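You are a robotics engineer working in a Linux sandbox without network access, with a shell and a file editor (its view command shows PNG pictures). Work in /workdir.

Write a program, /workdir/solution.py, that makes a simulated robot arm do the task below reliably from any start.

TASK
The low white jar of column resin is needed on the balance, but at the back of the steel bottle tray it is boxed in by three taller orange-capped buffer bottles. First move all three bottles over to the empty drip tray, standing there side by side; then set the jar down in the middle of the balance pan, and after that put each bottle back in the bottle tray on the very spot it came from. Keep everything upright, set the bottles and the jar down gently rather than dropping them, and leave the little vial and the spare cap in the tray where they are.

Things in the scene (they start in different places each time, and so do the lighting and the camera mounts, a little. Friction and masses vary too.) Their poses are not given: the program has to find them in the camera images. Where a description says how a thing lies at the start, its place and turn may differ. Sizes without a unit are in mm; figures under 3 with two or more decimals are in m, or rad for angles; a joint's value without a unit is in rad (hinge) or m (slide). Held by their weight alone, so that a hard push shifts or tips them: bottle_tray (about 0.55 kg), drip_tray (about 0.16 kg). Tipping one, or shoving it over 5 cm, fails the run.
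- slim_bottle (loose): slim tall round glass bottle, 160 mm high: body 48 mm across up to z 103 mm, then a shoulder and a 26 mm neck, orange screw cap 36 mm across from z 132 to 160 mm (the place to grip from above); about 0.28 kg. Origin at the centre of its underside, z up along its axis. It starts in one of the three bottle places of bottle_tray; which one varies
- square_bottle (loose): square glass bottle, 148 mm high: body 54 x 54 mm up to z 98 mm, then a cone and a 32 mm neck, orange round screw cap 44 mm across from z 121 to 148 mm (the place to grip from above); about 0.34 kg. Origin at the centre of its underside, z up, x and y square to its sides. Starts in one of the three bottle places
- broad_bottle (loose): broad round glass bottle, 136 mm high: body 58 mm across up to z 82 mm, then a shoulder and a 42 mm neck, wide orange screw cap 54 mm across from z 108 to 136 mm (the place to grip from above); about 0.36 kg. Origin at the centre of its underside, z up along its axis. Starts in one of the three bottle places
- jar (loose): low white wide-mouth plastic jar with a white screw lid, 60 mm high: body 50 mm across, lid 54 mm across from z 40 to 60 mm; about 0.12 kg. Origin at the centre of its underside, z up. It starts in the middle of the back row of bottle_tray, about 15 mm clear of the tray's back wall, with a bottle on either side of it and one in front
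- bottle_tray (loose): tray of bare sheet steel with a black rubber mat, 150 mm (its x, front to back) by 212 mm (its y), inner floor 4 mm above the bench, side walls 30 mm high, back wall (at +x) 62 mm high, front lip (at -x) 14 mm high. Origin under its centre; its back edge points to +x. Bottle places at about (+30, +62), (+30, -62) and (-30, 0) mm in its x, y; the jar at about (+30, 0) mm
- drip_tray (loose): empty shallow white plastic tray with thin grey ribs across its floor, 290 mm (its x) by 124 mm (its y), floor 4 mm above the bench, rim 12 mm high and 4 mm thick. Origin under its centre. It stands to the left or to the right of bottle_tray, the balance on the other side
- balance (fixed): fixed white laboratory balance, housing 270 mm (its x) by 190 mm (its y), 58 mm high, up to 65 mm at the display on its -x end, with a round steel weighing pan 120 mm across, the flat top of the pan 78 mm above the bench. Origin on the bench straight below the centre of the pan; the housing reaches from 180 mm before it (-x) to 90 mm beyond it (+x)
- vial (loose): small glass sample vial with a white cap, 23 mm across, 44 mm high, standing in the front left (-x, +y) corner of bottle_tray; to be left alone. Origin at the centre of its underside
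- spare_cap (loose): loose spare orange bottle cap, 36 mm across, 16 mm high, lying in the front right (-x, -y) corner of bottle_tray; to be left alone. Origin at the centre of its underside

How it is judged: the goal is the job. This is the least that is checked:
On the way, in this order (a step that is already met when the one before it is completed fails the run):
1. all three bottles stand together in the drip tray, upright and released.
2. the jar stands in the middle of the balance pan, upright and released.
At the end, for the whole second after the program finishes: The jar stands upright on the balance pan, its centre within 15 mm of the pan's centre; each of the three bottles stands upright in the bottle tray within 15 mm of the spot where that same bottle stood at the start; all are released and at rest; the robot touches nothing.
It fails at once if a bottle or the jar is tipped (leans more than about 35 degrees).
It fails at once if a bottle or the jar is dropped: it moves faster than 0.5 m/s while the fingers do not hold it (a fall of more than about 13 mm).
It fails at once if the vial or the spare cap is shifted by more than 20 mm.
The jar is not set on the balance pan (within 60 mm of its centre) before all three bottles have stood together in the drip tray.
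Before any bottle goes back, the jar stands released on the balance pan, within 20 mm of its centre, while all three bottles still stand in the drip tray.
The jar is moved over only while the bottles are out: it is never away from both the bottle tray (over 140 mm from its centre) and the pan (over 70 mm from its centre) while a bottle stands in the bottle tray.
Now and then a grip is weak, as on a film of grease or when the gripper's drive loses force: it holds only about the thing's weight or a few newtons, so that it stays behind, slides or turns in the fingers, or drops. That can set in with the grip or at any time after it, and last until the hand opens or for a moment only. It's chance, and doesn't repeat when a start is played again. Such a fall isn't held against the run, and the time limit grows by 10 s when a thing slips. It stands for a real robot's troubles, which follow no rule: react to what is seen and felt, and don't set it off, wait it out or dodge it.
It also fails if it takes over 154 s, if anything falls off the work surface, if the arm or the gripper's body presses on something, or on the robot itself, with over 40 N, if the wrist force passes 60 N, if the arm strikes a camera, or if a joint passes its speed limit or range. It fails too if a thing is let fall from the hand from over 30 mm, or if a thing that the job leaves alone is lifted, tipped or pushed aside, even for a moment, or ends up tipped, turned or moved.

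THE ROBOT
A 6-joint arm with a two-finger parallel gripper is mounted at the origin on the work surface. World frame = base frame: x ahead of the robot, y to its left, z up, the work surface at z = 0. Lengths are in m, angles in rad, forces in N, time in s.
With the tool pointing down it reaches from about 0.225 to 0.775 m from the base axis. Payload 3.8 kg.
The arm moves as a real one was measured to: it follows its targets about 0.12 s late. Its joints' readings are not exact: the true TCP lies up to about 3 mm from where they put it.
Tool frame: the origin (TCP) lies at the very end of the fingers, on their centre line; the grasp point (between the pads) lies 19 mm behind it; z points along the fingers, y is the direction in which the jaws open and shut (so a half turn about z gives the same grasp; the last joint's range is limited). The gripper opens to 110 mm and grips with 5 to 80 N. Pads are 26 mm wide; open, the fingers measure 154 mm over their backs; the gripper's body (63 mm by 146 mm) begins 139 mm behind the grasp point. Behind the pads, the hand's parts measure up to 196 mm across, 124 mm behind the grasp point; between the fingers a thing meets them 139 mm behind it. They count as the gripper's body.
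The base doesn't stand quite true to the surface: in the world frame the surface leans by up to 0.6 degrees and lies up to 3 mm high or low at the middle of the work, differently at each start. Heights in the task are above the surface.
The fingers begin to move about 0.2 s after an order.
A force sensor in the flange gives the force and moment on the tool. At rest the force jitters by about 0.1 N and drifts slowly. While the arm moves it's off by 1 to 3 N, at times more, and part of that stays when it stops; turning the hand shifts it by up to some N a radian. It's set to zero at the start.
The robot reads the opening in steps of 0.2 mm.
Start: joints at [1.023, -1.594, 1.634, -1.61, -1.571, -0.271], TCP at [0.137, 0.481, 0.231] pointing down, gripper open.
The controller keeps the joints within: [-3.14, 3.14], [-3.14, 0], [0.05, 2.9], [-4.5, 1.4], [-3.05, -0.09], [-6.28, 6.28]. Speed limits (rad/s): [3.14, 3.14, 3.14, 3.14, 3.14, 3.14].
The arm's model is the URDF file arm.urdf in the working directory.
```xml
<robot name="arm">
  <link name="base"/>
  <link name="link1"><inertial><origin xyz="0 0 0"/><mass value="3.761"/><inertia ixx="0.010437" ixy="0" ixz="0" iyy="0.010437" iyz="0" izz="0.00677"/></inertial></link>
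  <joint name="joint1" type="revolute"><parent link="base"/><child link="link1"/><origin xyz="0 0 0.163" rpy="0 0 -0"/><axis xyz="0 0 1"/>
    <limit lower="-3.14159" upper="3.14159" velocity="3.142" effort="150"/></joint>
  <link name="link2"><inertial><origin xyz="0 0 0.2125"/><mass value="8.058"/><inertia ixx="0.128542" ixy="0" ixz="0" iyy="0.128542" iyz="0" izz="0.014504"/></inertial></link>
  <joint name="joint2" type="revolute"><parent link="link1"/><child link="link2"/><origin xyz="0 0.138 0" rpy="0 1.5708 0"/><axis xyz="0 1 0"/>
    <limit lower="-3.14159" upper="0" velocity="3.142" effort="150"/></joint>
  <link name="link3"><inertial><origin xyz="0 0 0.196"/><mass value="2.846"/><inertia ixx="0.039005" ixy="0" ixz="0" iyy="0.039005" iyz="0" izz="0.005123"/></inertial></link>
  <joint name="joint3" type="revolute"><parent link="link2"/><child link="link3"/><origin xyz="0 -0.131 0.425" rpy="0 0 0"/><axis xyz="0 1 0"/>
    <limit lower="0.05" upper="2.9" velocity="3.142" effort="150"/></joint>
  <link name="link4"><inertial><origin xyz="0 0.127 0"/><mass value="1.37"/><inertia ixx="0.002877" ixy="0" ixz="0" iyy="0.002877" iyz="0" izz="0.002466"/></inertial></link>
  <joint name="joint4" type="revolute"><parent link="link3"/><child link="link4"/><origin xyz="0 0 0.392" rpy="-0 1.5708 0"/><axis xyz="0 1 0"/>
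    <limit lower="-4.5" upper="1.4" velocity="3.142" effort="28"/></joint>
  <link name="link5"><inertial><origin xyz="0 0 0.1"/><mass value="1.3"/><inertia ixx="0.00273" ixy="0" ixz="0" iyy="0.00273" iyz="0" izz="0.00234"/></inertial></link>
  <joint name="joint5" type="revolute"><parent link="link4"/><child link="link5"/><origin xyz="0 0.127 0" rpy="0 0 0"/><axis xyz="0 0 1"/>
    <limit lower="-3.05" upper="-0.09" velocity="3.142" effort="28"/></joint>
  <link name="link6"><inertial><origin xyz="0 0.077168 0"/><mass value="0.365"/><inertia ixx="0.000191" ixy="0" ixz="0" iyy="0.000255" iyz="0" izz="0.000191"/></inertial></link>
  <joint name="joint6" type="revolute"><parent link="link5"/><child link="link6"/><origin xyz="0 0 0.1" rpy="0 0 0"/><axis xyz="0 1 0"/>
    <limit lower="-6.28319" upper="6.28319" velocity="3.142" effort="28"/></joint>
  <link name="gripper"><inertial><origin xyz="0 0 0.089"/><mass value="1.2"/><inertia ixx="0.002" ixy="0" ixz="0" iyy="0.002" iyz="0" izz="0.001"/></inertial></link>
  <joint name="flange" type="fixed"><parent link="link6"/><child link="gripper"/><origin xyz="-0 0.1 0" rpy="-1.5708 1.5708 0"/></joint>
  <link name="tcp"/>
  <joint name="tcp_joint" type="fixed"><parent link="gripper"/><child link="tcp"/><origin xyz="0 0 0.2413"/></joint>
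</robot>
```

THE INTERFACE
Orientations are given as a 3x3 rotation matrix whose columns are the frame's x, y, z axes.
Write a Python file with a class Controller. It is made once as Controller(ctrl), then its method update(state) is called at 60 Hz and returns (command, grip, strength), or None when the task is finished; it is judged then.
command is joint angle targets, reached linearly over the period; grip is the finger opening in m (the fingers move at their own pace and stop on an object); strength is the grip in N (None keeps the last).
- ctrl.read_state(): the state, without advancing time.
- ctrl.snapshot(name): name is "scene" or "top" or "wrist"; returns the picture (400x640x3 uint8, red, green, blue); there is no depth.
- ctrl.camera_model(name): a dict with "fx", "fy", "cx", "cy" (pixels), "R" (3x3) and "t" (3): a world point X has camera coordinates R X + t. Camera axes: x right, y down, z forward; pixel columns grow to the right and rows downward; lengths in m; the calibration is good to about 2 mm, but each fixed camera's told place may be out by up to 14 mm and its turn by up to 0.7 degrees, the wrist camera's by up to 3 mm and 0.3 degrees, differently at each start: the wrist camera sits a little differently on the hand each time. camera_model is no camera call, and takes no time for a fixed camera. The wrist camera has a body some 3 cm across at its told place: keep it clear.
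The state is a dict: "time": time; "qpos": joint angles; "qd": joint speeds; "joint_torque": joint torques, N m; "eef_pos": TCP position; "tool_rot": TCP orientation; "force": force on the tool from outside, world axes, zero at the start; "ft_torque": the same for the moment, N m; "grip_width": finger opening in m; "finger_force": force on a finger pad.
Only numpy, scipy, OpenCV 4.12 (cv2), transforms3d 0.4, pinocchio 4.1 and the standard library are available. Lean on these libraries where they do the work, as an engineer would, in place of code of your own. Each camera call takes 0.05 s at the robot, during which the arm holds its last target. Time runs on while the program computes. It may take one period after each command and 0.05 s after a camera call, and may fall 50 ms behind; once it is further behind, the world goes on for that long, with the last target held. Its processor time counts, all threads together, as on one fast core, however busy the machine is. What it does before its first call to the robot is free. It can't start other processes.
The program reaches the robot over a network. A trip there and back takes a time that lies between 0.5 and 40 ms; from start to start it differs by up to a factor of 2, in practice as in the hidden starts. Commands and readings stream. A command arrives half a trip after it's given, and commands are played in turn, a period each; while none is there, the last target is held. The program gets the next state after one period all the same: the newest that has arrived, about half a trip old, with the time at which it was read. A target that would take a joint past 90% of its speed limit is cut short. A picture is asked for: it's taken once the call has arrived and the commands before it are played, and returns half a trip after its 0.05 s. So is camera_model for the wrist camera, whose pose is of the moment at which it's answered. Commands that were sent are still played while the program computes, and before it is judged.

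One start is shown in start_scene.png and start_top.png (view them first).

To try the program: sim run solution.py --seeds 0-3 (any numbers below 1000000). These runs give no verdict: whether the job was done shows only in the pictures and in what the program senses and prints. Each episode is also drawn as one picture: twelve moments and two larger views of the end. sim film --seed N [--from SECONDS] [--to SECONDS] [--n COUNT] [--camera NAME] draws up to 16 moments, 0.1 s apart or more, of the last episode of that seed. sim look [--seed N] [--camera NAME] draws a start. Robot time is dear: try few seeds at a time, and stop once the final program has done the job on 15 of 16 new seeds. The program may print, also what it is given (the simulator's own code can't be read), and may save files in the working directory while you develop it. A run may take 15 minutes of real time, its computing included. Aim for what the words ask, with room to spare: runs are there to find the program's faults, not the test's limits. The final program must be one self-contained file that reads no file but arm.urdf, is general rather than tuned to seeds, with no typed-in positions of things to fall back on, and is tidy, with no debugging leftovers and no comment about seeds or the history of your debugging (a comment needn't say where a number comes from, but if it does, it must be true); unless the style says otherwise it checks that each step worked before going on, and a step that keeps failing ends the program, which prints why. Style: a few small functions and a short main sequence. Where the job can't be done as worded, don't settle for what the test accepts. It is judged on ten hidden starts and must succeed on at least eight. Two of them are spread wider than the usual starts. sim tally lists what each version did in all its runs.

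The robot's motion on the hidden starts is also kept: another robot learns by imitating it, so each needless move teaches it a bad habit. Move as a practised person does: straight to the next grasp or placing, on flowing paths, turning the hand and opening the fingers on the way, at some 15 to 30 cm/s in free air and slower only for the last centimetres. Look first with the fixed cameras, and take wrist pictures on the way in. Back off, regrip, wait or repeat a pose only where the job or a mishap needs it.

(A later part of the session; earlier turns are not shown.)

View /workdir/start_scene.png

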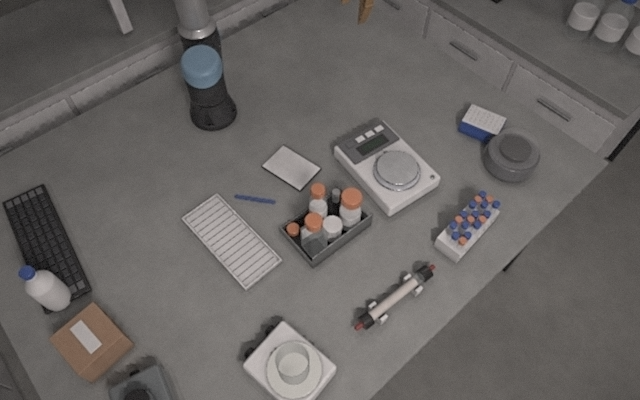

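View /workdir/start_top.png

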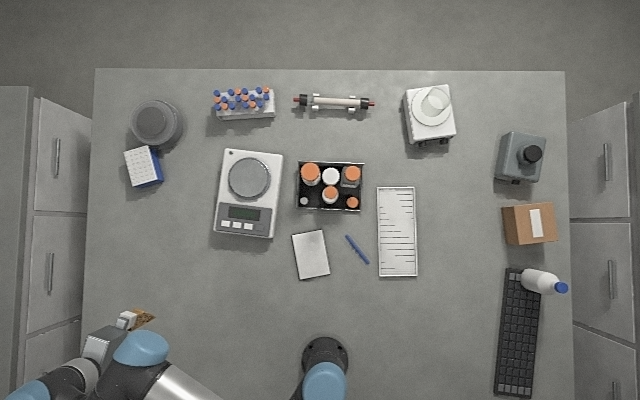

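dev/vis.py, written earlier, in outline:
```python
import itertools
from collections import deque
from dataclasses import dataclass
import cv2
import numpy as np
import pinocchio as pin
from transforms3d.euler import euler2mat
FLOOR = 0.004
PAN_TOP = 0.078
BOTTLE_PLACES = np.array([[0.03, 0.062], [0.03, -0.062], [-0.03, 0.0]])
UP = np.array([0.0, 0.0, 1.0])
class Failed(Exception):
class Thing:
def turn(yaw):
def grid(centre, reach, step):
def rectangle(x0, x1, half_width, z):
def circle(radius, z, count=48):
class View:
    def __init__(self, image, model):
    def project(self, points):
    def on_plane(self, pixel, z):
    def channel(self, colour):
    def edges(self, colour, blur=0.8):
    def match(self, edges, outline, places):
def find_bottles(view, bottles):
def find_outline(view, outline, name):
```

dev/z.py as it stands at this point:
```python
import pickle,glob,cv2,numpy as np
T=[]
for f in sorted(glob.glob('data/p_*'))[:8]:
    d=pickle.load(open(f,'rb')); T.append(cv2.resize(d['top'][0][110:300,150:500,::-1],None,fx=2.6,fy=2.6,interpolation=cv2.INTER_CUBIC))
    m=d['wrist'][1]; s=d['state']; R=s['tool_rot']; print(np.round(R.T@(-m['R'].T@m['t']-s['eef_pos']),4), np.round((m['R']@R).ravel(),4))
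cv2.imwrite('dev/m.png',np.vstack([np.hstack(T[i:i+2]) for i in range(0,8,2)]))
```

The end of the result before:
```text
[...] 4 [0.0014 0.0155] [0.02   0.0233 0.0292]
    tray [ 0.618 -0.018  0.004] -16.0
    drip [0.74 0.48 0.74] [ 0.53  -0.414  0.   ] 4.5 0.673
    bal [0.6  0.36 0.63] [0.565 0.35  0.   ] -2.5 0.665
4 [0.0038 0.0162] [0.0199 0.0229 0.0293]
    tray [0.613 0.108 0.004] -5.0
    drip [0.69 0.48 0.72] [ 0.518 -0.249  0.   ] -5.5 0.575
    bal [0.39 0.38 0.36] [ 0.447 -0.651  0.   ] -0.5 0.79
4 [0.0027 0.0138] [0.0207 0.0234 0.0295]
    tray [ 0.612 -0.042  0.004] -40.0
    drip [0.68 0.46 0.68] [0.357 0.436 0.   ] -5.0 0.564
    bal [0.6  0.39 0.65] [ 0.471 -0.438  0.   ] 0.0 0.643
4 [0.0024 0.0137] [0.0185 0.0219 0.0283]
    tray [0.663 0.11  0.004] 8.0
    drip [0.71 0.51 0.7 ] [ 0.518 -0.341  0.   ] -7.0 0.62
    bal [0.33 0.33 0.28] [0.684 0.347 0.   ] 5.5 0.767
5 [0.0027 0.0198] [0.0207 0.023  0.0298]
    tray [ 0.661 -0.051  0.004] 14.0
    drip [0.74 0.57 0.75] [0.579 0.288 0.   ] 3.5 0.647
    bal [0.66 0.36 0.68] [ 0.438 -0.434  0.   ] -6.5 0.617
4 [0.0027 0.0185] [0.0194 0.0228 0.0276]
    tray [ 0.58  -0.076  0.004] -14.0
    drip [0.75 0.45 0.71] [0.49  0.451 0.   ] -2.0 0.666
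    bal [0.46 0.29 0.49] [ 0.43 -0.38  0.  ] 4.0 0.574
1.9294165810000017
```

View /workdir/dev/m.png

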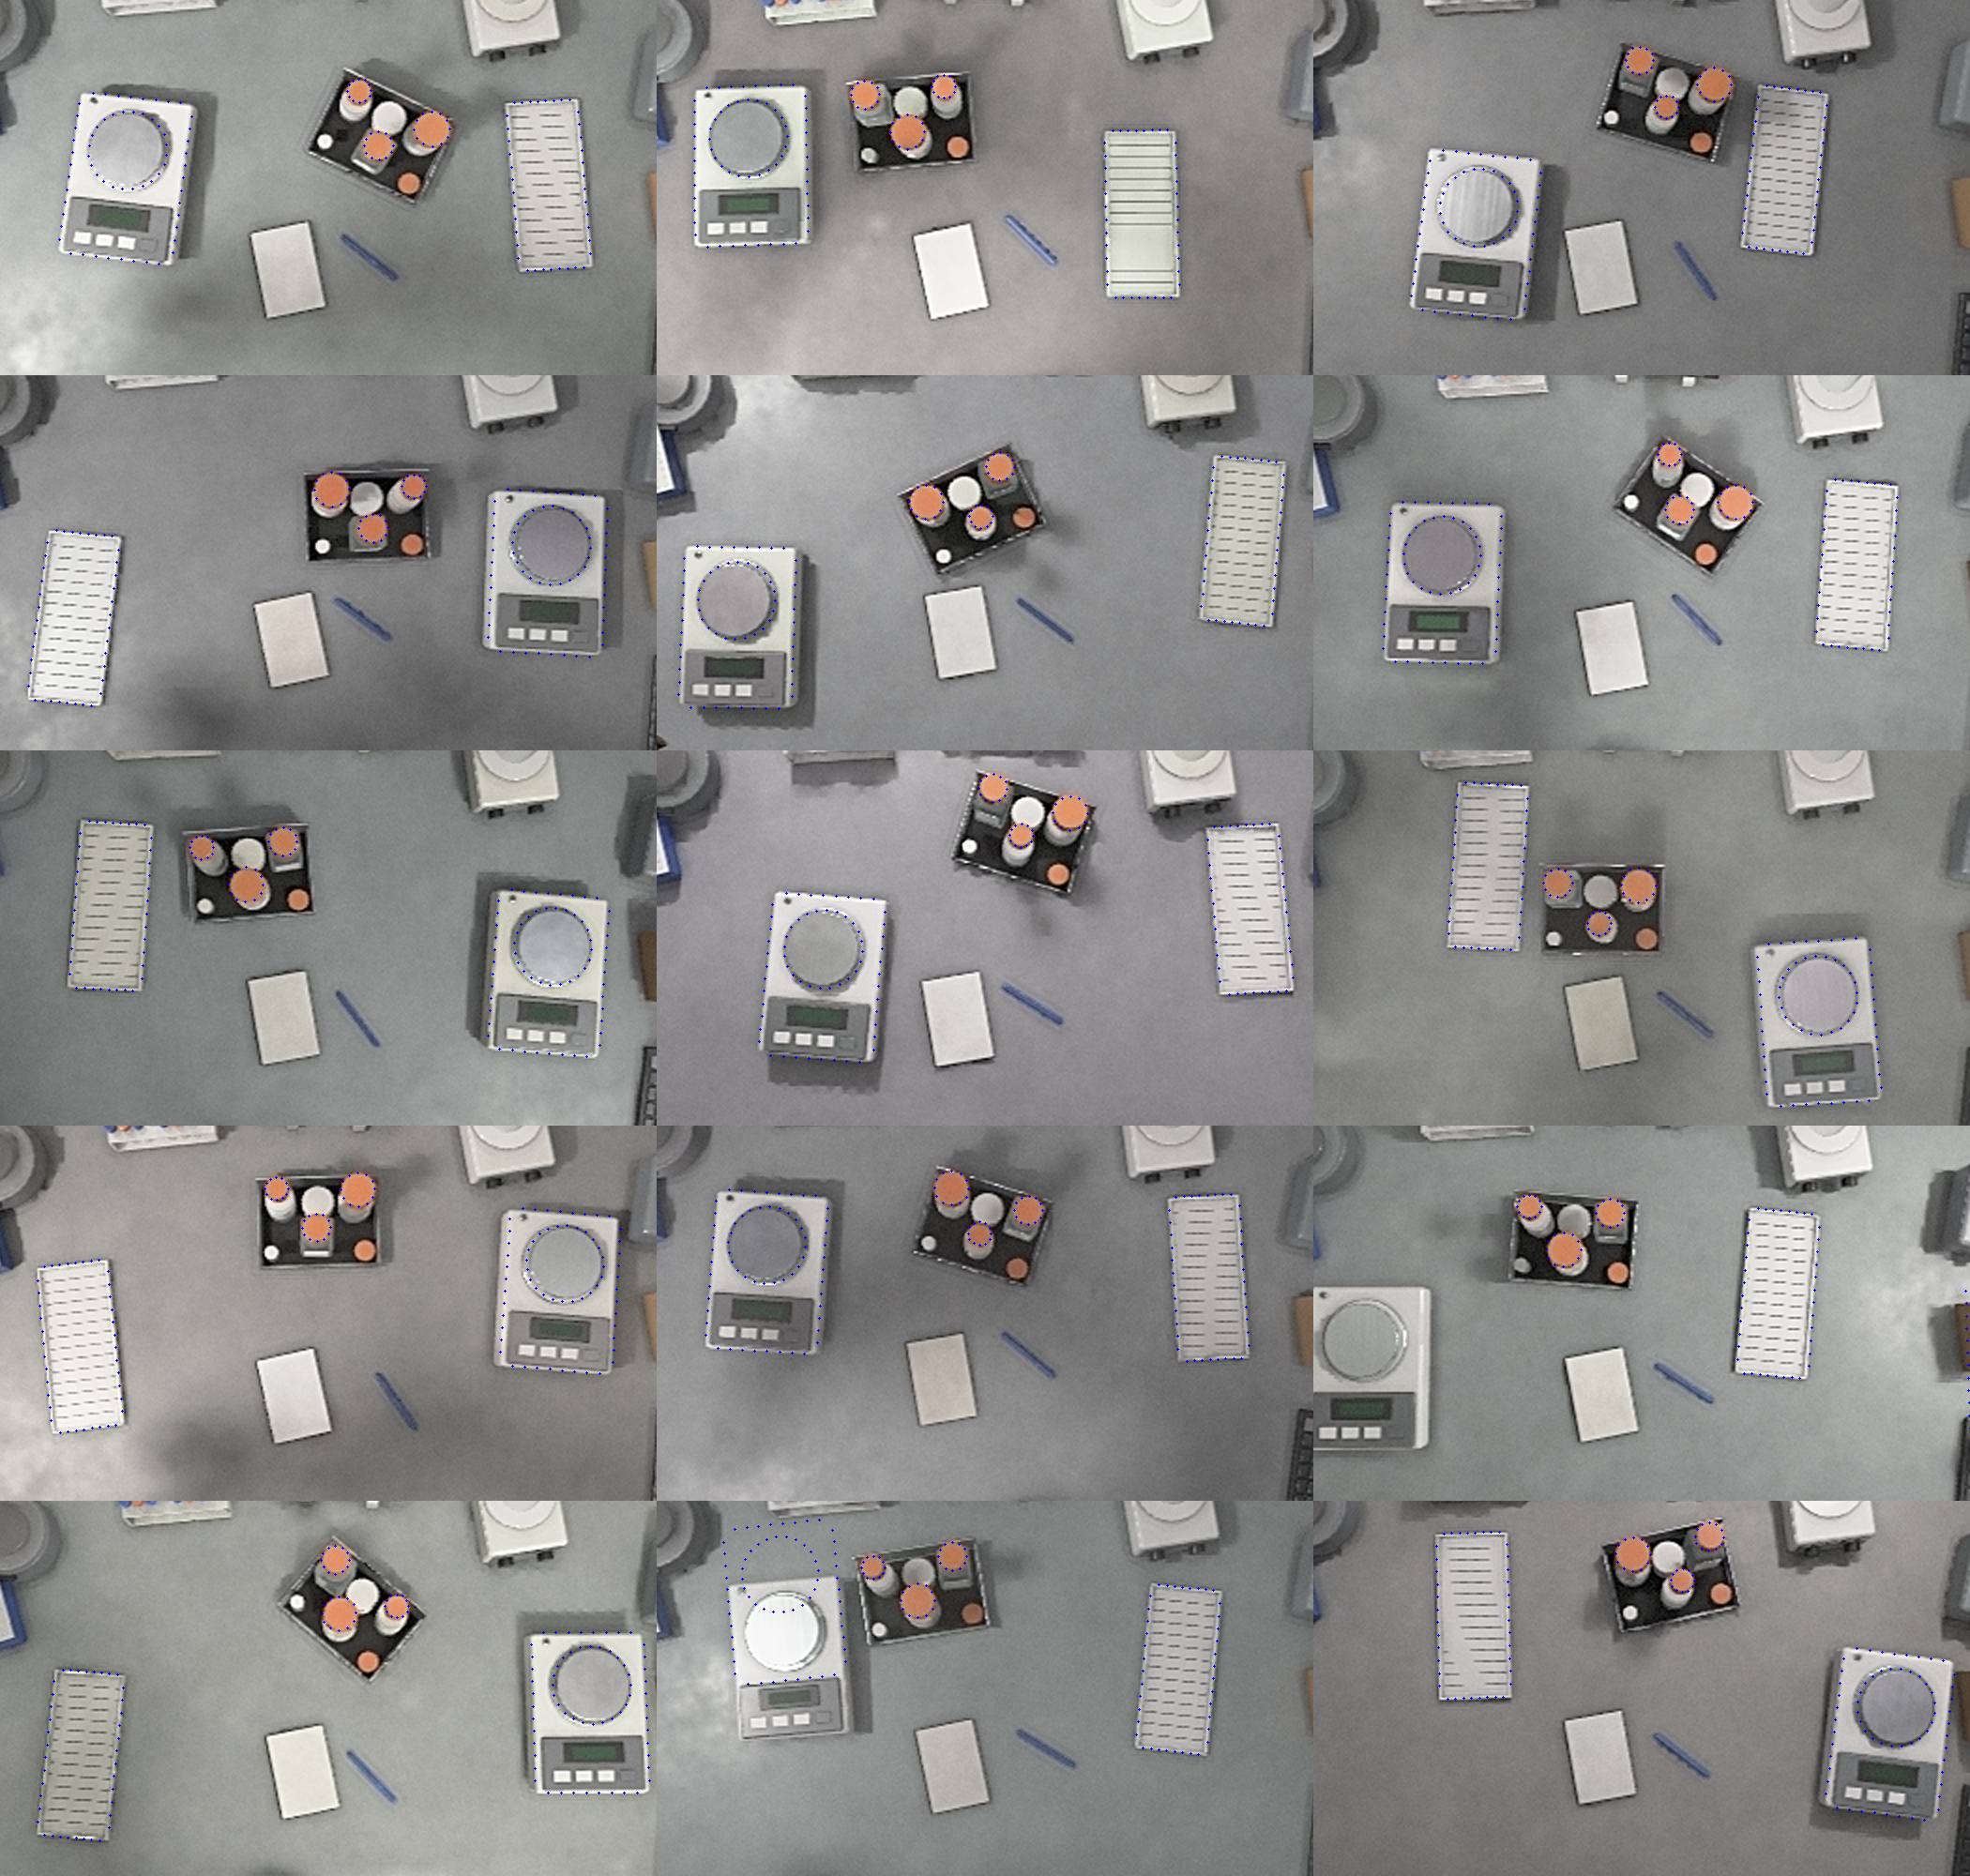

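```bash
cd /workdir; cat > dev/z.py <<'E'
import sys; sys.path.insert(0,'dev')
from vis import *
import glob,pickle
T=[]
for i,f in enumerate(sorted(glob.glob('data/p_*'))):
    if i in (11,13): continue
    d=pickle.load(open(f,'rb')); v=View(*d['top']); p,y=find_outline(v,BAL,'')
    X,Y=np.meshgrid(np.arange(120,-200,-.5)/1e3,np.arange(120,-120,-.5)/1e3,indexing='ij')
    uv=np.float32(v.project(np.stack([X,Y,0*X+.06],-1)@turn(y).T+p))
    T.append(cv2.remap(v.rgb,uv,None,cv2.INTER_CUBIC))
cv2.imwrite('dev/m.png',np.mean(T,0)[:,:,::-1])
E
python3 dev/z.py >/dev/null; env | grep -i thread
```

View /workdir/dev/m.png

```text
[ WARN:0@4.843] global loadsave.cpp:1063 imwrite_ Unsupported depth image for selected encoder is fallbacked to CV_8U.
```

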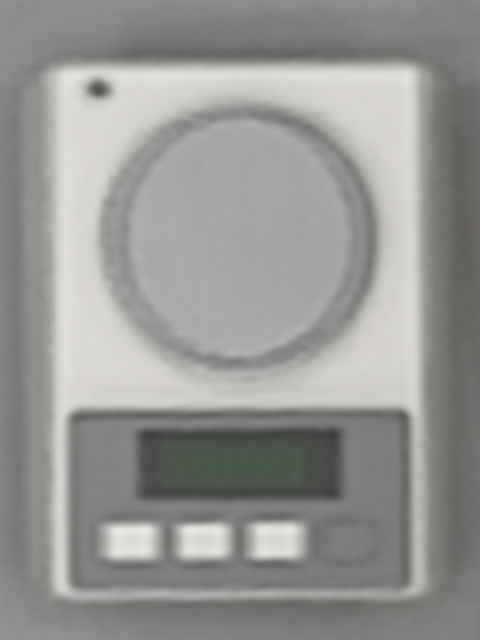

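```bash
cd /workdir; cat > solution.py <<'E'
"""Park three bottles in the drip tray, put the jar on the balance, put the bottles back.

Steps that take time are generators, which yield one command per control period.
A thing's position is the centre of its underside.
"""
import itertools
from collections import deque
from dataclasses import dataclass

import cv2
import numpy as np
import pinocchio as pin
from transforms3d.euler import euler2mat

PERIOD = 1 / 60
PICTURE_TIME = 0.05
UP = np.array([0.0, 0.0, 1.0])

FLOOR = 0.004           # of both trays
PAN_TOP = 0.078
PAN_RADIUS = 0.06
BOTTLE_PLACES = np.array([[0.03, 0.062, 0], [0.03, -0.062, 0], [-0.03, 0, 0]])
JAR_PLACE = np.array([0.03, 0, 0])

FAST, NEAR, TOUCH = 0.27, 0.12, 0.02    # speeds: free air, next to things, setting down
GRIP_FORCE = 35.0
GRIP_DEPTH = 0.033      # fingertips below the top of a cap
CLEARANCE = 0.025       # above what the hand or its load passes over
TRIES = 4


class Failed(Exception):
    """The job cannot go on."""


@dataclass(eq=False)
class Thing:
    name: str
    height: float
    radius: float       # of a circle around the body
    cap_radius: float
    cap_height: float
    colour: str
    pos: np.ndarray = None
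    yaw: float = 0.0    # turn of the hand that keeps the fingers clear of its neighbours


def turn(yaw):
    return euler2mat(0, 0, yaw)


def at_height(pos, z):
    return np.array([pos[0], pos[1], z])


def grid(centre, reach, step):
    ticks = np.arange(-reach, reach + step / 2, step)
    return centre + np.stack(np.meshgrid(ticks, ticks, [0.0]), -1).reshape(-1, 3)


# ---------------------------------------------------------------- seeing

def rectangle(x0, x1, half_width, z, bright=True):
    """An outline: pairs of a point and a normal towards the darker side."""
    xs, ys = (np.linspace(a, b, 3 + int((b - a) / 0.03))[1:-1] for a, b in ((x0, x1), (-half_width, half_width)))
    out = 1 if bright else -1
    return np.array([[(x, s * half_width, z), (0, s * out, 0)] for s in (-1, 1) for x in xs]
                    + [[(x, y, z), (s * out, 0, 0)] for s, x in ((-1, x0), (1, x1)) for y in ys])


def cylinder(radius, top, length, eye):
    """Outline of an upright cylinder about the z axis, seen from a point above it."""
    angles = np.linspace(0, 2 * np.pi, 48, endpoint=False)
    normals = np.c_[np.cos(angles), np.sin(angles), 0 * angles]
    z = top - length * (normals @ eye > radius)
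    return np.stack([radius * normals + np.outer(z, UP), normals], 1)


DRIP_TRAY = rectangle(-0.145, 0.145, 0.062, 0.012)
BALANCE = np.concatenate([rectangle(-0.18, 0.09, 0.095, 0.055),                    # housing
                          rectangle(-0.174, -0.085, 0.085, 0.06, bright=False),    # key panel
                          rectangle(-0.129, -0.095, 0.05, 0.06, bright=False)])    # readout


class View:
    """A picture and the pose of the camera that took it."""

    def __init__(self, image, model, mount=pin.SE3.Identity()):
        pose = mount * pin.SE3(np.array(model["R"]), np.array(model["t"])).inverse()
        lens = np.array([[model["fx"], 0, model["cx"]], [0, model["fy"], model["cy"]], [0, 0, 1]])
        self.image, self.matrix, self.eye = image, lens @ pose.rotation.T, pose.translation.copy()

    def project(self, points):
        h = (points - self.eye) @ self.matrix.T
        return h[..., :2] / h[..., 2:]

    def on_plane(self, pixel, z):
        ray = np.linalg.solve(self.matrix, [*pixel, 1.0])
        return self.eye + ray * (z - self.eye[2]) / ray[2]

    def channel(self, colour):
        r, g, b = cv2.split(np.float32(self.image))
        return (r - g) / (r + 20) if colour == "orange" else np.log(b + 20) / 2

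    def edges(self, colour, blur=0.8):
        """Directions in which the colour fades; all clear edges weigh about the same."""
        smooth = cv2.GaussianBlur(self.channel(colour), (0, 0), blur)
        gx, gy = (cv2.Sobel(smooth, cv2.CV_32F, *axis, scale=-1 / 8) for axis in ((1, 0), (0, 1)))
        size = cv2.magnitude(gx, gy) + 0.02 / blur
        return cv2.merge([gx / size, gy / size])

    def match(self, edges, outline, places):
        """(score up to 1, place) for the place at which the outline lies best on the edges."""
        points, normals = outline[:, 0], outline[:, 1]
        middle = places.mean(0) + points
        along = self.project(middle + 1e-3 * np.cross(UP, normals)) - self.project(middle)
        across = along[:, ::-1] * [-1, 1] / np.linalg.norm(along, axis=1, keepdims=True)
        u, v, w = (np.float32(self.matrix @ (places - self.eye).T)[:, :, None]
                   + np.float32(self.matrix @ points.T)[:, None, :])
        seen = cv2.remap(edges, u / w, v / w, cv2.INTER_LINEAR)
        scores = np.einsum("ijk,jk->i", seen, np.float32(across)) / len(points)
        return scores.max(), places[scores.argmax()]


def best(fits):
    return max(fits, key=lambda fit: fit[0])


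def find_bottles(view, bottles):
    """Place the bottles (given by rising cap size); return the pose of their tray."""
    _, _, stats, pixels = cv2.connectedComponentsWithStats(np.uint8(view.channel("orange") > 0.2))
    caps, z = [], bottles[1].height
    for i in np.argsort(stats[:, cv2.CC_STAT_AREA]):
        scale = np.linalg.norm(view.on_plane(pixels[i] + [1, 0], z) - view.on_plane(pixels[i], z))
        if 0.013 < scale * np.sqrt(stats[i, cv2.CC_STAT_AREA] / np.pi) < 0.036:
            caps.append(pixels[i])
    fits = [(-np.inf, None, None)]
    for trio in itertools.combinations(caps, 3):
        feet = np.array([view.on_plane(p, FLOOR + b.height) - b.height * UP for p, b in zip(trio, bottles)])
        seen = (feet - feet.mean(0)) @ [1, 1j, 0]
        for places in itertools.permutations((BOTTLE_PLACES - BOTTLE_PLACES.mean(0)) @ [1, 1j, 0]):
            yaw = np.angle(np.vdot(places, seen))
            fits.append((-np.abs(np.exp(-1j * yaw) * seen - places).max(), feet, yaw))
    score, feet, yaw = best(fits)
    if score < -0.015:
        raise Failed("the three bottles are not to be seen in their tray")
    for bottle, foot in zip(bottles, feet):
        bottle.pos, bottle.yaw = foot, yaw
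    return feet.mean(0) - turn(yaw) @ BOTTLE_PLACES.mean(0), yaw


def find_outline(view, outline, places, name):
    """Position and yaw of an outline on the bench, searched for coarsely and then finely."""
    def search(edges, places, yaws):
        return best((*view.match(edges, outline @ turn(yaw).T, places), yaw) for yaw in yaws)

    _, pos, yaw = search(view.edges("white", 2.0), places, np.radians(np.arange(-36, 37, 6)))
    score, pos, yaw = search(view.edges("white"), grid(pos, 0.012, 0.001), yaw + np.radians(np.arange(-5, 6)))
    if score < 0.4:
        raise Failed(f"the {name} is not to be seen")
    return pos, yaw


def find_round(view, edges, outline, near, reach):
    _, pos = view.match(edges, outline, grid(near, reach, 0.001))
    return view.match(edges, outline, grid(pos, 0.001, 0.0002))


def cap_outline(view, thing, pos):
    return cylinder(thing.cap_radius, thing.height, thing.cap_height, view.eye - pos)


def find_cap(view, thing, reach):
    """Where the thing stands, going by its cap, or None."""
    outline = cap_outline(view, thing, thing.pos)
    score, pos = find_round(view, view.edges(thing.colour), outline, thing.pos, reach)
    return pos if score > 0.4 else None


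# ---------------------------------------------------------------- moving

class Arm:
    """The hand points down and follows a moving average of its goal, which rounds corners."""

    def __init__(self, ctrl):
        self.ctrl = ctrl
        self.model = pin.buildModelFromUrdf("arm.urdf")
        self.data, self.frame = self.model.createData(), self.model.getFrameId("tcp")
        self.state = ctrl.read_state()
        self.q = np.array(self.state["qpos"])
        self.opening = self.state["grip_width"]
        self.camera, self.start_pose = ctrl.camera_model("wrist"), self.pose_at(self.q)
        x_axis = self.start_pose.rotation[:, 0]
        self.goal = np.r_[self.start_pose.translation, np.arctan2(-x_axis[1], -x_axis[0])]
        self.weights = np.hanning(24)[1:-1]
        self.trail = deque([self.goal] * len(self.weights), len(self.weights))

    @property
    def pos(self):
        return np.array(self.state["eef_pos"])

    def pose_at(self, q):
        pin.framesForwardKinematics(self.model, self.data, q)
        return self.data.oMf[self.frame].copy()

    def step(self):
        self.trail.append(self.goal)
        *pos, yaw = np.average(self.trail, axis=0, weights=self.weights)
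        target = pin.SE3(euler2mat(0, np.pi, yaw), np.array(pos))
        for _ in range(3):
            error = pin.log6(self.pose_at(self.q).actInv(target)).vector
            jacobian = pin.computeFrameJacobian(self.model, self.data, self.q, self.frame)
            self.q = self.q + np.linalg.solve(jacobian.T @ jacobian + 1e-5 * np.eye(6), jacobian.T @ error)
        return self.q, self.opening, GRIP_FORCE

    def go(self, points, speed, yaw=None):
        """Lead the goal through the points, turning on the way; flows into the next move."""
        path = np.array([self.goal[:3], *points])
        way = np.r_[0, np.cumsum(np.linalg.norm(np.diff(path, axis=0), axis=1) + 1e-9)]
        swing = 0.0 if yaw is None else yaw - self.goal[3]
        path = np.c_[path, self.goal[3] + swing * way / way[-1]]
        count = int(np.ceil(max(way[-1] / speed, abs(swing) / 1.2) / PERIOD))
        for s in np.linspace(0, way[-1], count + 1)[1:]:
            self.goal = np.array([np.interp(s, way, column) for column in path.T])
            yield self.step()

    def wait(self, seconds):
        for _ in range(round(seconds / PERIOD)):
            yield self.step()

    def halt(self, pos):
        self.goal = np.r_[pos, self.goal[3]]
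        self.trail.extend([self.goal] * len(self.weights))

    def look(self):
        """A wrist picture, posed by the joint readings from just before and after it."""
        before = self.state
        image = self.ctrl.snapshot("wrist")
        after = self.state = self.ctrl.read_state()
        share = 1 - PICTURE_TIME / max(after["time"] - before["time"], PICTURE_TIME)
        q = pin.interpolate(self.model, before["qpos"], after["qpos"], share)
        return View(image, self.camera, self.pose_at(q) * self.start_pose.inverse())


def until(condition, steps):
    """Run the steps, but stop once the condition is met; tell whether it was."""
    for command in steps:
        yield command
        if condition():
            return True
    return False


def route(thing, start, end, standing):
    """(length, via point) of the shortest level way around the standing (thing, position) pairs."""
    vias = grid((start + end) / 2, 0.2, 0.02)
    cost = 1e-3 * np.linalg.norm(vias - (start + end) / 2, axis=1)
    for tip in (start, end):
        legs = (vias - tip)[:, :2]
        length = np.linalg.norm(legs, axis=1) + 1e-9
        cost += length
        for other, pos in standing:
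            offset = (pos - tip)[:2]
            nearest = legs * np.clip(legs @ offset / length ** 2, 0, 1)[:, None]
            wanted = min(thing.radius + other.radius + 0.02, np.linalg.norm(offset) - 0.003)
            cost += 50 * np.maximum(0, wanted - np.linalg.norm(nearest - offset, axis=1))
    return cost.min(), vias[cost.argmin()]


def plan_parking(bottles, spots):
    """The (bottle, spot) pairs, in order, that need the least carrying."""
    def length(plan):
        return sum(route(bottle, bottle.pos, spot, plan[:i] + [(b, b.pos) for b, _ in plan[i + 1:]])[0]
                   for i, (bottle, spot) in enumerate(plan))

    return min((list(zip(order, row)) for order in itertools.permutations(bottles)
                for row in itertools.permutations(spots)), key=length)


# ---------------------------------------------------------------- the job

class Controller:
    def __init__(self, ctrl):
        cv2.setNumThreads(1)
        self.ctrl, self.arm = ctrl, Arm(ctrl)
        self.bottles = [Thing("slim bottle", 0.160, 0.024, 0.018, 0.028, "orange"),
                        Thing("square bottle", 0.148, 0.038, 0.022, 0.027, "orange"),
                        Thing("broad bottle", 0.136, 0.029, 0.027, 0.028, "orange")]
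        self.jar = Thing("jar", 0.060, 0.027, 0.027, 0.020, "white")
        self.steps = self.job()

    def update(self, state):
        self.arm.state = state
        try:
            return next(self.steps, None)
        except Failed as reason:
            print(f"Stopped: {reason}.")
            return None

    def job(self):
        arm, jar = self.arm, self.jar
        top = View(self.ctrl.snapshot("top"), self.ctrl.camera_model("top"))
        tray, tray_yaw = find_bottles(top, self.bottles)
        jar.pos, jar.yaw = tray + turn(tray_yaw) @ JAR_PLACE, tray_yaw
        bench = grid(np.zeros(3), 0.85, 0.008)
        bench = bench[(bench[:, 0] > 0.2) & (np.linalg.norm(bench, axis=1) < 0.85)]
        beside = bench[:, 1] - tray[1]
        drip, drip_yaw = find_outline(top, DRIP_TRAY, bench[abs(beside) > 0.12], "drip tray")
        pan, _ = find_outline(top, BALANCE, bench[beside * np.sign(tray[1] - drip[1]) > 0.12], "balance")
        plan = plan_parking(self.bottles, [drip + turn(drip_yaw) @ [x, 0, FLOOR] for x in (-0.085, 0, 0.085)])
        yield from arm.go([at_height(plan[0][0].pos, 0.225)], FAST, tray_yaw)
        yield from arm.go([at_height(plan[0][0].pos, 0.21)], 0.05)
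        view = arm.look()
        shift = np.median([find_cap(view, b, 0.04) - b.pos for b in self.bottles], axis=0)
        for t in self.bottles + [jar]:
            t.pos = t.pos + shift
        homes = {}
        for bottle, spot in plan:
            yield from self.pick(bottle)
            homes[bottle] = bottle.pos
            yield from self.place(bottle, spot + shift, drip_yaw)
        yield from self.pick(jar)
        yield from self.place(jar, at_height(pan + shift, PAN_TOP), tray_yaw)
        for bottle, _ in reversed(plan):
            yield from self.pick(bottle)
            yield from self.place(bottle, homes[bottle], tray_yaw)
        yield from arm.go([at_height(arm.goal, 0.2)], FAST)
        yield from arm.wait(0.5)

    def pick(self, thing):
        arm = self.arm
        high = FLOOR + 0.16 + CLEARANCE
        yield from arm.go([at_height(arm.goal, high)], FAST)
        arm.opening = 2 * thing.cap_radius + 0.03
        yield from arm.go([at_height(thing.pos, high)], FAST, thing.yaw)
        top = thing.pos[2] + thing.height
        yield from arm.go([at_height(thing.pos, top + 0.025)], FAST)
        yield from arm.go([at_height(thing.pos, top)], 0.08)
        thing.pos = find_cap(arm.look(), thing, 0.015)
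        yield from arm.go([at_height(thing.pos, top - 0.005), at_height(thing.pos, top - GRIP_DEPTH)], NEAR)
        yield from arm.wait(0.6)
        find_cap(arm.look(), thing, 0.015)
        arm.opening = 0.0
        yield from arm.wait(0.7)
        find_cap(arm.look(), thing, 0.015)

    def place(self, thing, spot, yaw):
        arm = self.arm
        hold = thing.height - GRIP_DEPTH
        high = max(FLOOR + self.jar.height, spot[2]) + CLEARANCE + hold
        _, via = route(thing, thing.pos, spot, [(b, b.pos) for b in self.bottles if b is not thing])
        yield from arm.go([at_height(arm.goal, high)], 0.2)
        yield from arm.go([at_height(via, high), at_height(spot, high)], FAST, yaw)
        yield from arm.go([spot + (hold + 0.01) * UP], NEAR)
        yield from arm.wait(0.3)
        arm.look()
        f0 = arm.state["force"][2]
        yield from until(lambda: arm.state["force"][2] > f0 + 4, arm.go([spot + (hold - 0.015) * UP], TOUCH))
        arm.halt(at_height(spot, arm.pos[2]))
        thing.pos, thing.yaw = at_height(spot, arm.pos[2] - hold), yaw
        arm.opening = 2 * thing.cap_radius + 0.03
        yield from arm.wait(0.5)
E
cat > dev/log.py <<'E'

import pickle as _p, time as _t
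_L={'s':[],'views':[],'fits':[]}
_vi=View.__init__
def _init(self,*a,**k):
    _vi(self,*a,**k); self.n=len(_L['views']); _L['views'].append((self.image,self.matrix,self.eye,_L['s'][-1][0]['time']))
View.__init__=_init
_m=View.match
def _match(self,e,o,p):
    r=_m(self,e,o,p); _L['fits'].append((self.n,o,p.mean(0),len(p),r)); return r
View.match=_match
_u=Controller.update
def _upd(self,st):
    _L['s'].append([st,None,None,None])
    try: r=_u(self,st)
    except Exception:
        import traceback; print(traceback.format_exc()); r=None
    g=self.steps; names=[]
    while g is not None and hasattr(g,'gi_code'): names.append(g.gi_code.co_name); g=g.gi_yieldfrom
    _L['s'][-1][1:]=[r,self.arm.goal,'/'.join(names)]
    if r is None:
        n='/workdir/data/r_%d.pkl'%(abs(_L['views'][0][2][0])*1e6); _p.dump(_L,open(n,'wb')); print(n)
    return r
Controller.update=_upd
E
cat > dev/t.py <<'E'
import sys; sys.path.insert(0,'.')
from solution import *
import glob,pickle,time
cv2.setNumThreads(1)
m=View.match
S=[]
def mm(s,e,o,p):
    r=m(s,e,o,p); S.append(r[0]); return r
View.match=mm
for f in sorted(glob.glob('data/p_*')):
    d=pickle.load(open(f,'rb')); top=View(*d['top']); t=time.process_time()
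    B=[Thing('slim',.16,.024,.018,.028,'orange'),Thing('sq',.148,.038,.022,.027,'orange'),Thing('br',.136,.029,.027,.028,'orange')]
    tray,_=find_bottles(top,B)
    bench = grid(np.zeros(3), 0.85, 0.008)
    bench = bench[(bench[:, 0] > 0.2) & (np.linalg.norm(bench, axis=1) < 0.85)]
    beside = bench[:, 1] - tray[1]; S.clear()
    drip, drip_yaw = find_outline(top, DRIP_TRAY, bench[abs(beside) > 0.12], "drip tray"); a=max(S[:13]),max(S[13:]); S.clear()
    P=bench[beside * np.sign(tray[1] - drip[1]) > 0.12]
    pan, _ = find_outline(top, BALANCE, P, "balance"); b=max(S[:13]),max(S[13:]); S.clear(); t=time.process_time()-t
    try: find_outline(top,BALANCE,P[np.linalg.norm(P-pan,axis=1)>.025],'')
    except Failed: pass
    print(drip.round(3),np.round(a,2),pan.round(3),np.round(b,2),round(max(S[:13]),2),round(t,2))
E
python3 dev/t.py; cat solution.py dev/log.py > dev/run.py; sim run dev/run.py --seeds 0-1
```

```text
[ 0.489 -0.398  0.   ] [0.68 0.72] [0.55  0.311 0.   ] [0.63 0.7 ] 0.27 0.12
[ 0.424 -0.266  0.   ] [0.75 0.73] [0.563 0.401 0.   ] [0.69 0.73] 0.33 0.09
[ 0.529 -0.271  0.   ] [0.77 0.76] [0.453 0.258 0.   ] [0.6  0.71] 0.29 0.11
[0.387 0.423 0.   ] [0.73 0.72] [ 0.492 -0.38   0.   ] [0.59 0.68] 0.28 0.07
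[ 0.514 -0.451  0.   ] [0.7  0.66] [0.39  0.415 0.   ] [0.6  0.58] 0.31 0.08
[ 0.481 -0.372  0.   ] [0.71 0.73] [0.489 0.338 0.   ] [0.63 0.7 ] 0.27 0.08
[0.529 0.347 0.   ] [0.67 0.74] [ 0.472 -0.407  0.   ] [0.62 0.7 ] 0.35 0.09
[ 0.546 -0.45   0.   ] [0.72 0.73] [0.45  0.268 0.   ] [0.56 0.66] 0.28 0.09
[0.607 0.246 0.   ] [0.72 0.7 ] [ 0.393 -0.317  0.   ] [0.64 0.68] 0.29 0.09
[0.453 0.428 0.   ] [0.66 0.69] [ 0.565 -0.405  0.   ] [0.63 0.67] 0.29 0.08
[ 0.53  -0.414  0.   ] [0.7  0.73] [0.564 0.35  0.   ] [0.58 0.69] 0.27 0.08
[ 0.518 -0.249  0.   ] [0.71 0.73] [0.434 0.447 0.   ] [0.59 0.65] 0.29 0.07
[0.358 0.436 0.   ] [0.66 0.67] [ 0.47  -0.437  0.   ] [0.66 0.74] 0.38 0.08
[ 0.518 -0.341  0.   ] [0.71 0.71] [0.585 0.338 0.   ] [0.47 0.55] 0.28 0.07
[0.579 0.288 0.   ] [0.74 0.75] [ 0.439 -0.433  0.   ] [0.63 0.66] 0.33 0.09
[0.49  0.451 0.   ] [0.73 0.71] [ 0.433 -0.377  0.   ] [0.57 0.61] 0.33 0.09
seed 0: ran (58.62 s, 0.29 s of it while the program computed)
  peaks (forces smoothed over 0.04 s; joint_speed as a share of its limit): {'wrist_N': 9.89, 'joint_speed': 0.33}
  printed:
    /workdir/data/r_432099.pkl
seed 1: ran (62.53 s, 0.23 s of it while the program computed)
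  peaks (forces smoothed over 0.04 s; joint_speed as a share of its limit): {'wrist_N': 11.12, 'joint_speed': 0.2}
  printed:
    /workdir/data/r_414379.pkl
seed 0 drawn, picture: /workdir/pics/film_18_0.png
seed 1 drawn, picture: /workdir/pics/film_18_1.png
2 run
```

View /workdir/pics/film_18_0.png

```bash
cd /workdir; python3 -c "import matplotlib; print(1)"; cat > dev/show.py <<'E'
import sys,pickle,cv2,numpy as np
L=pickle.load(open(sys.argv[1],'rb')); T=[]
lo,hi=(float(sys.argv[2]),float(sys.argv[3])) if len(sys.argv)>2 else (0,999)
for n,(im,M,eye,t) in enumerate(L['views']):
    if n==0 or not lo<=t<=hi: continue
    im=im[:,:,::-1].copy(); k=0
    for m,o,c,N,(s,p) in L['fits']:
        if m!=n: continue
        if N>150: c0=c
        if N==121:
            print(n,round(t,2),round(s,2),(p*1e3).round(1),((p-c0)*1e3).round(1))
            h=(o[:,0]+p-eye)@M.T
            for u in h[:,:2]/h[:,2:]: cv2.circle(im,tuple(np.int32(u.round())),1,(255,0,0),-1)
    cv2.putText(im,'%d %.1f'%(n,t),(5,20),0,.7,(0,255,255),2); T.append(cv2.resize(im,None,fx=.75,fy=.75,interpolation=cv2.INTER_AREA))
T=T[:24]
while len(T)%4: T.append(T[0]*0)
cv2.imwrite('dev/m.png',np.vstack([np.hstack(T[i:i+4]) for i in range(0,len(T),4)]))
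E
python3 dev/show.py data/r_432099.pkl
```

View /workdir/dev/m.png

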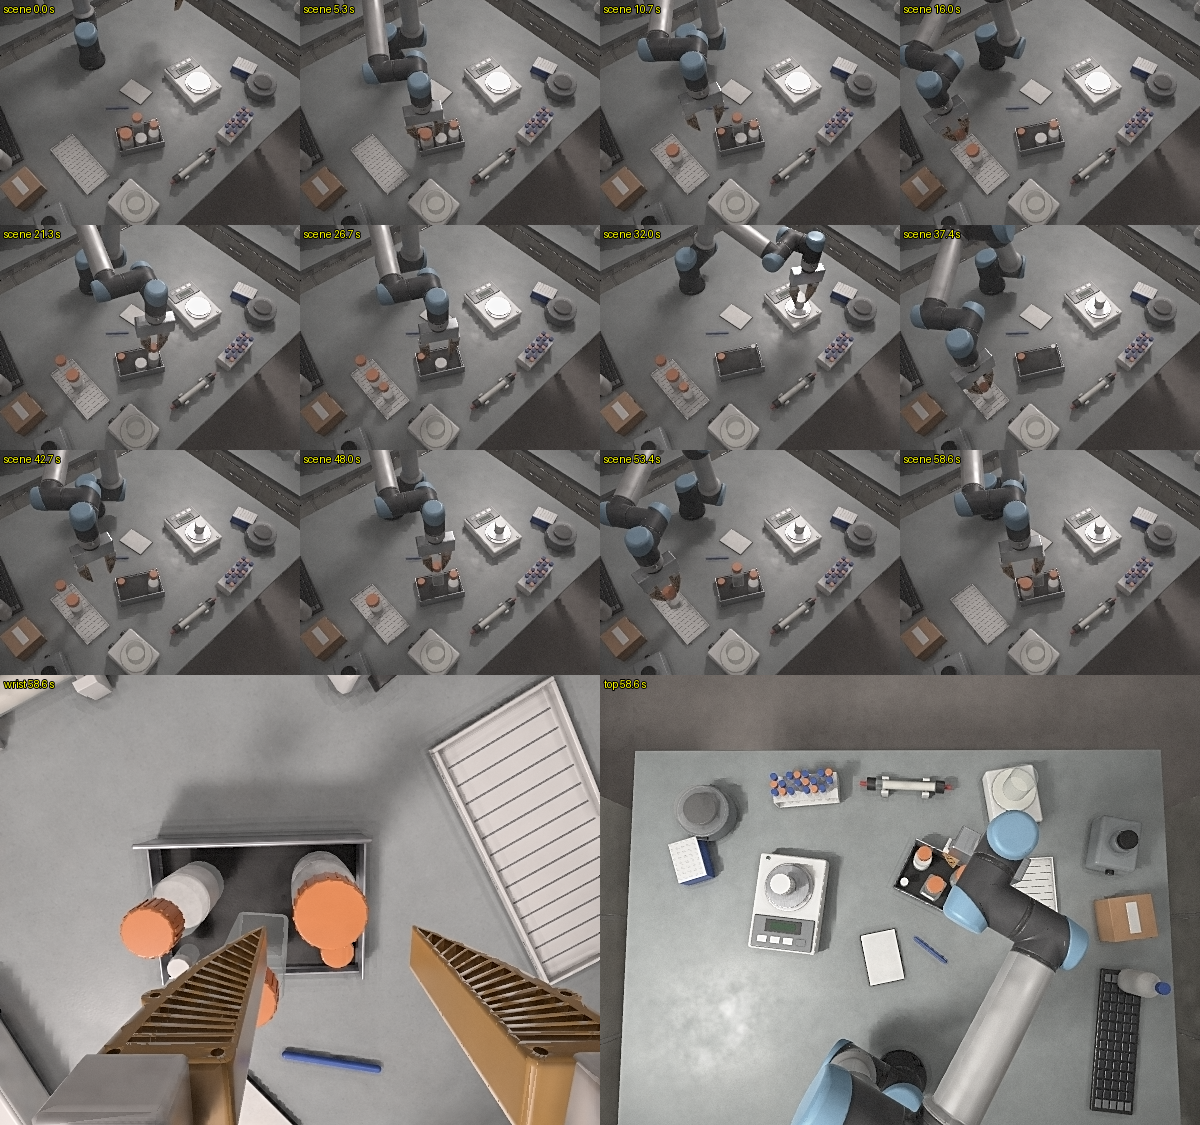

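```text
1 3.46 0.63 [615.2 -60.6   4. ] [-12.    4.8  -0. ]
1 3.46 0.53 [533.8 -92.7   4. ] [-10.6   1.6  -0. ]
1 3.46 0.53 [ 562.9 -176.2    4. ] [-7.6  2.  -0. ]
2 4.07 0.51 [ 563.9 -176.6    4. ] [ 4.  -0.4  0. ]
3 5.02 0.61 [ 562.7 -178.     4. ] [-1.2 -1.4  0. ]
4 5.77 0.54 [ 562.9 -177.     4. ] [-1.  -0.4  0. ]
6 11.29 0.67 [536.2 -92.7   4. ] [ 2.4 -0.4 -0. ]
7 12.22 0.69 [535.6 -93.1   4. ] [-0.6 -0.4 -0. ]
8 12.97 0.57 [535.6 -93.9   4. ] [-0.6 -1.2 -0. ]
10 19.18 0.63 [616.  -63.6   4. ] [-0.6 -0.2 -0. ]
11 20.12 0.62 [615.8 -64.    4. ] [-0.2 -0.4 -0. ]
12 20.87 0.5 [615.4 -65.    4. ] [-0.6 -1.4 -0. ]
14 26.89 0.65 [ 592.8 -119.     4. ] [ 4.8  0.6 -0. ]
15 27.84 0.68 [ 592.6 -120.     4. ] [-0.2 -1.  -0. ]
16 28.59 0.6 [ 593.  -119.4    4. ] [ 0.2 -0.4 -0. ]
18 35.67 0.65 [ 563.5 -391.     2.3] [0.2 0.6 0. ]
19 36.62 0.66 [ 563.1 -391.6    2.3] [-0.4 -0.6  0. ]
20 37.37 0.51 [ 563.5 -392.6    2.3] [-0.  -1.6  0. ]
22 43.47 0.67 [ 393.3 -400.4    2.4] [-0.2 -0.   0. ]
23 44.41 0.67 [ 393.1 -401.     2.4] [-0.2 -0.6  0. ]
24 45.16 0.56 [ 393.3 -402.     2.4] [ 0.  -1.6  0. ]
26 51.01 0.64 [ 479.  -396.4    2.8] [ 0.6 -0.4  0. ]
27 51.95 0.63 [ 478.4 -397.     2.8] [-0.6 -0.6  0. ]
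28 52.7 0.56 [ 478.6 -397.2    2.8] [-0.4 -0.8  0. ]
Traceback (most recent call last):
  File "<string>", line 1, in <module>
    import matplotlib; print(1)
    ^^^^^^^^^^^^^^^^^
ModuleNotFoundError: No module named 'matplotlib'
```

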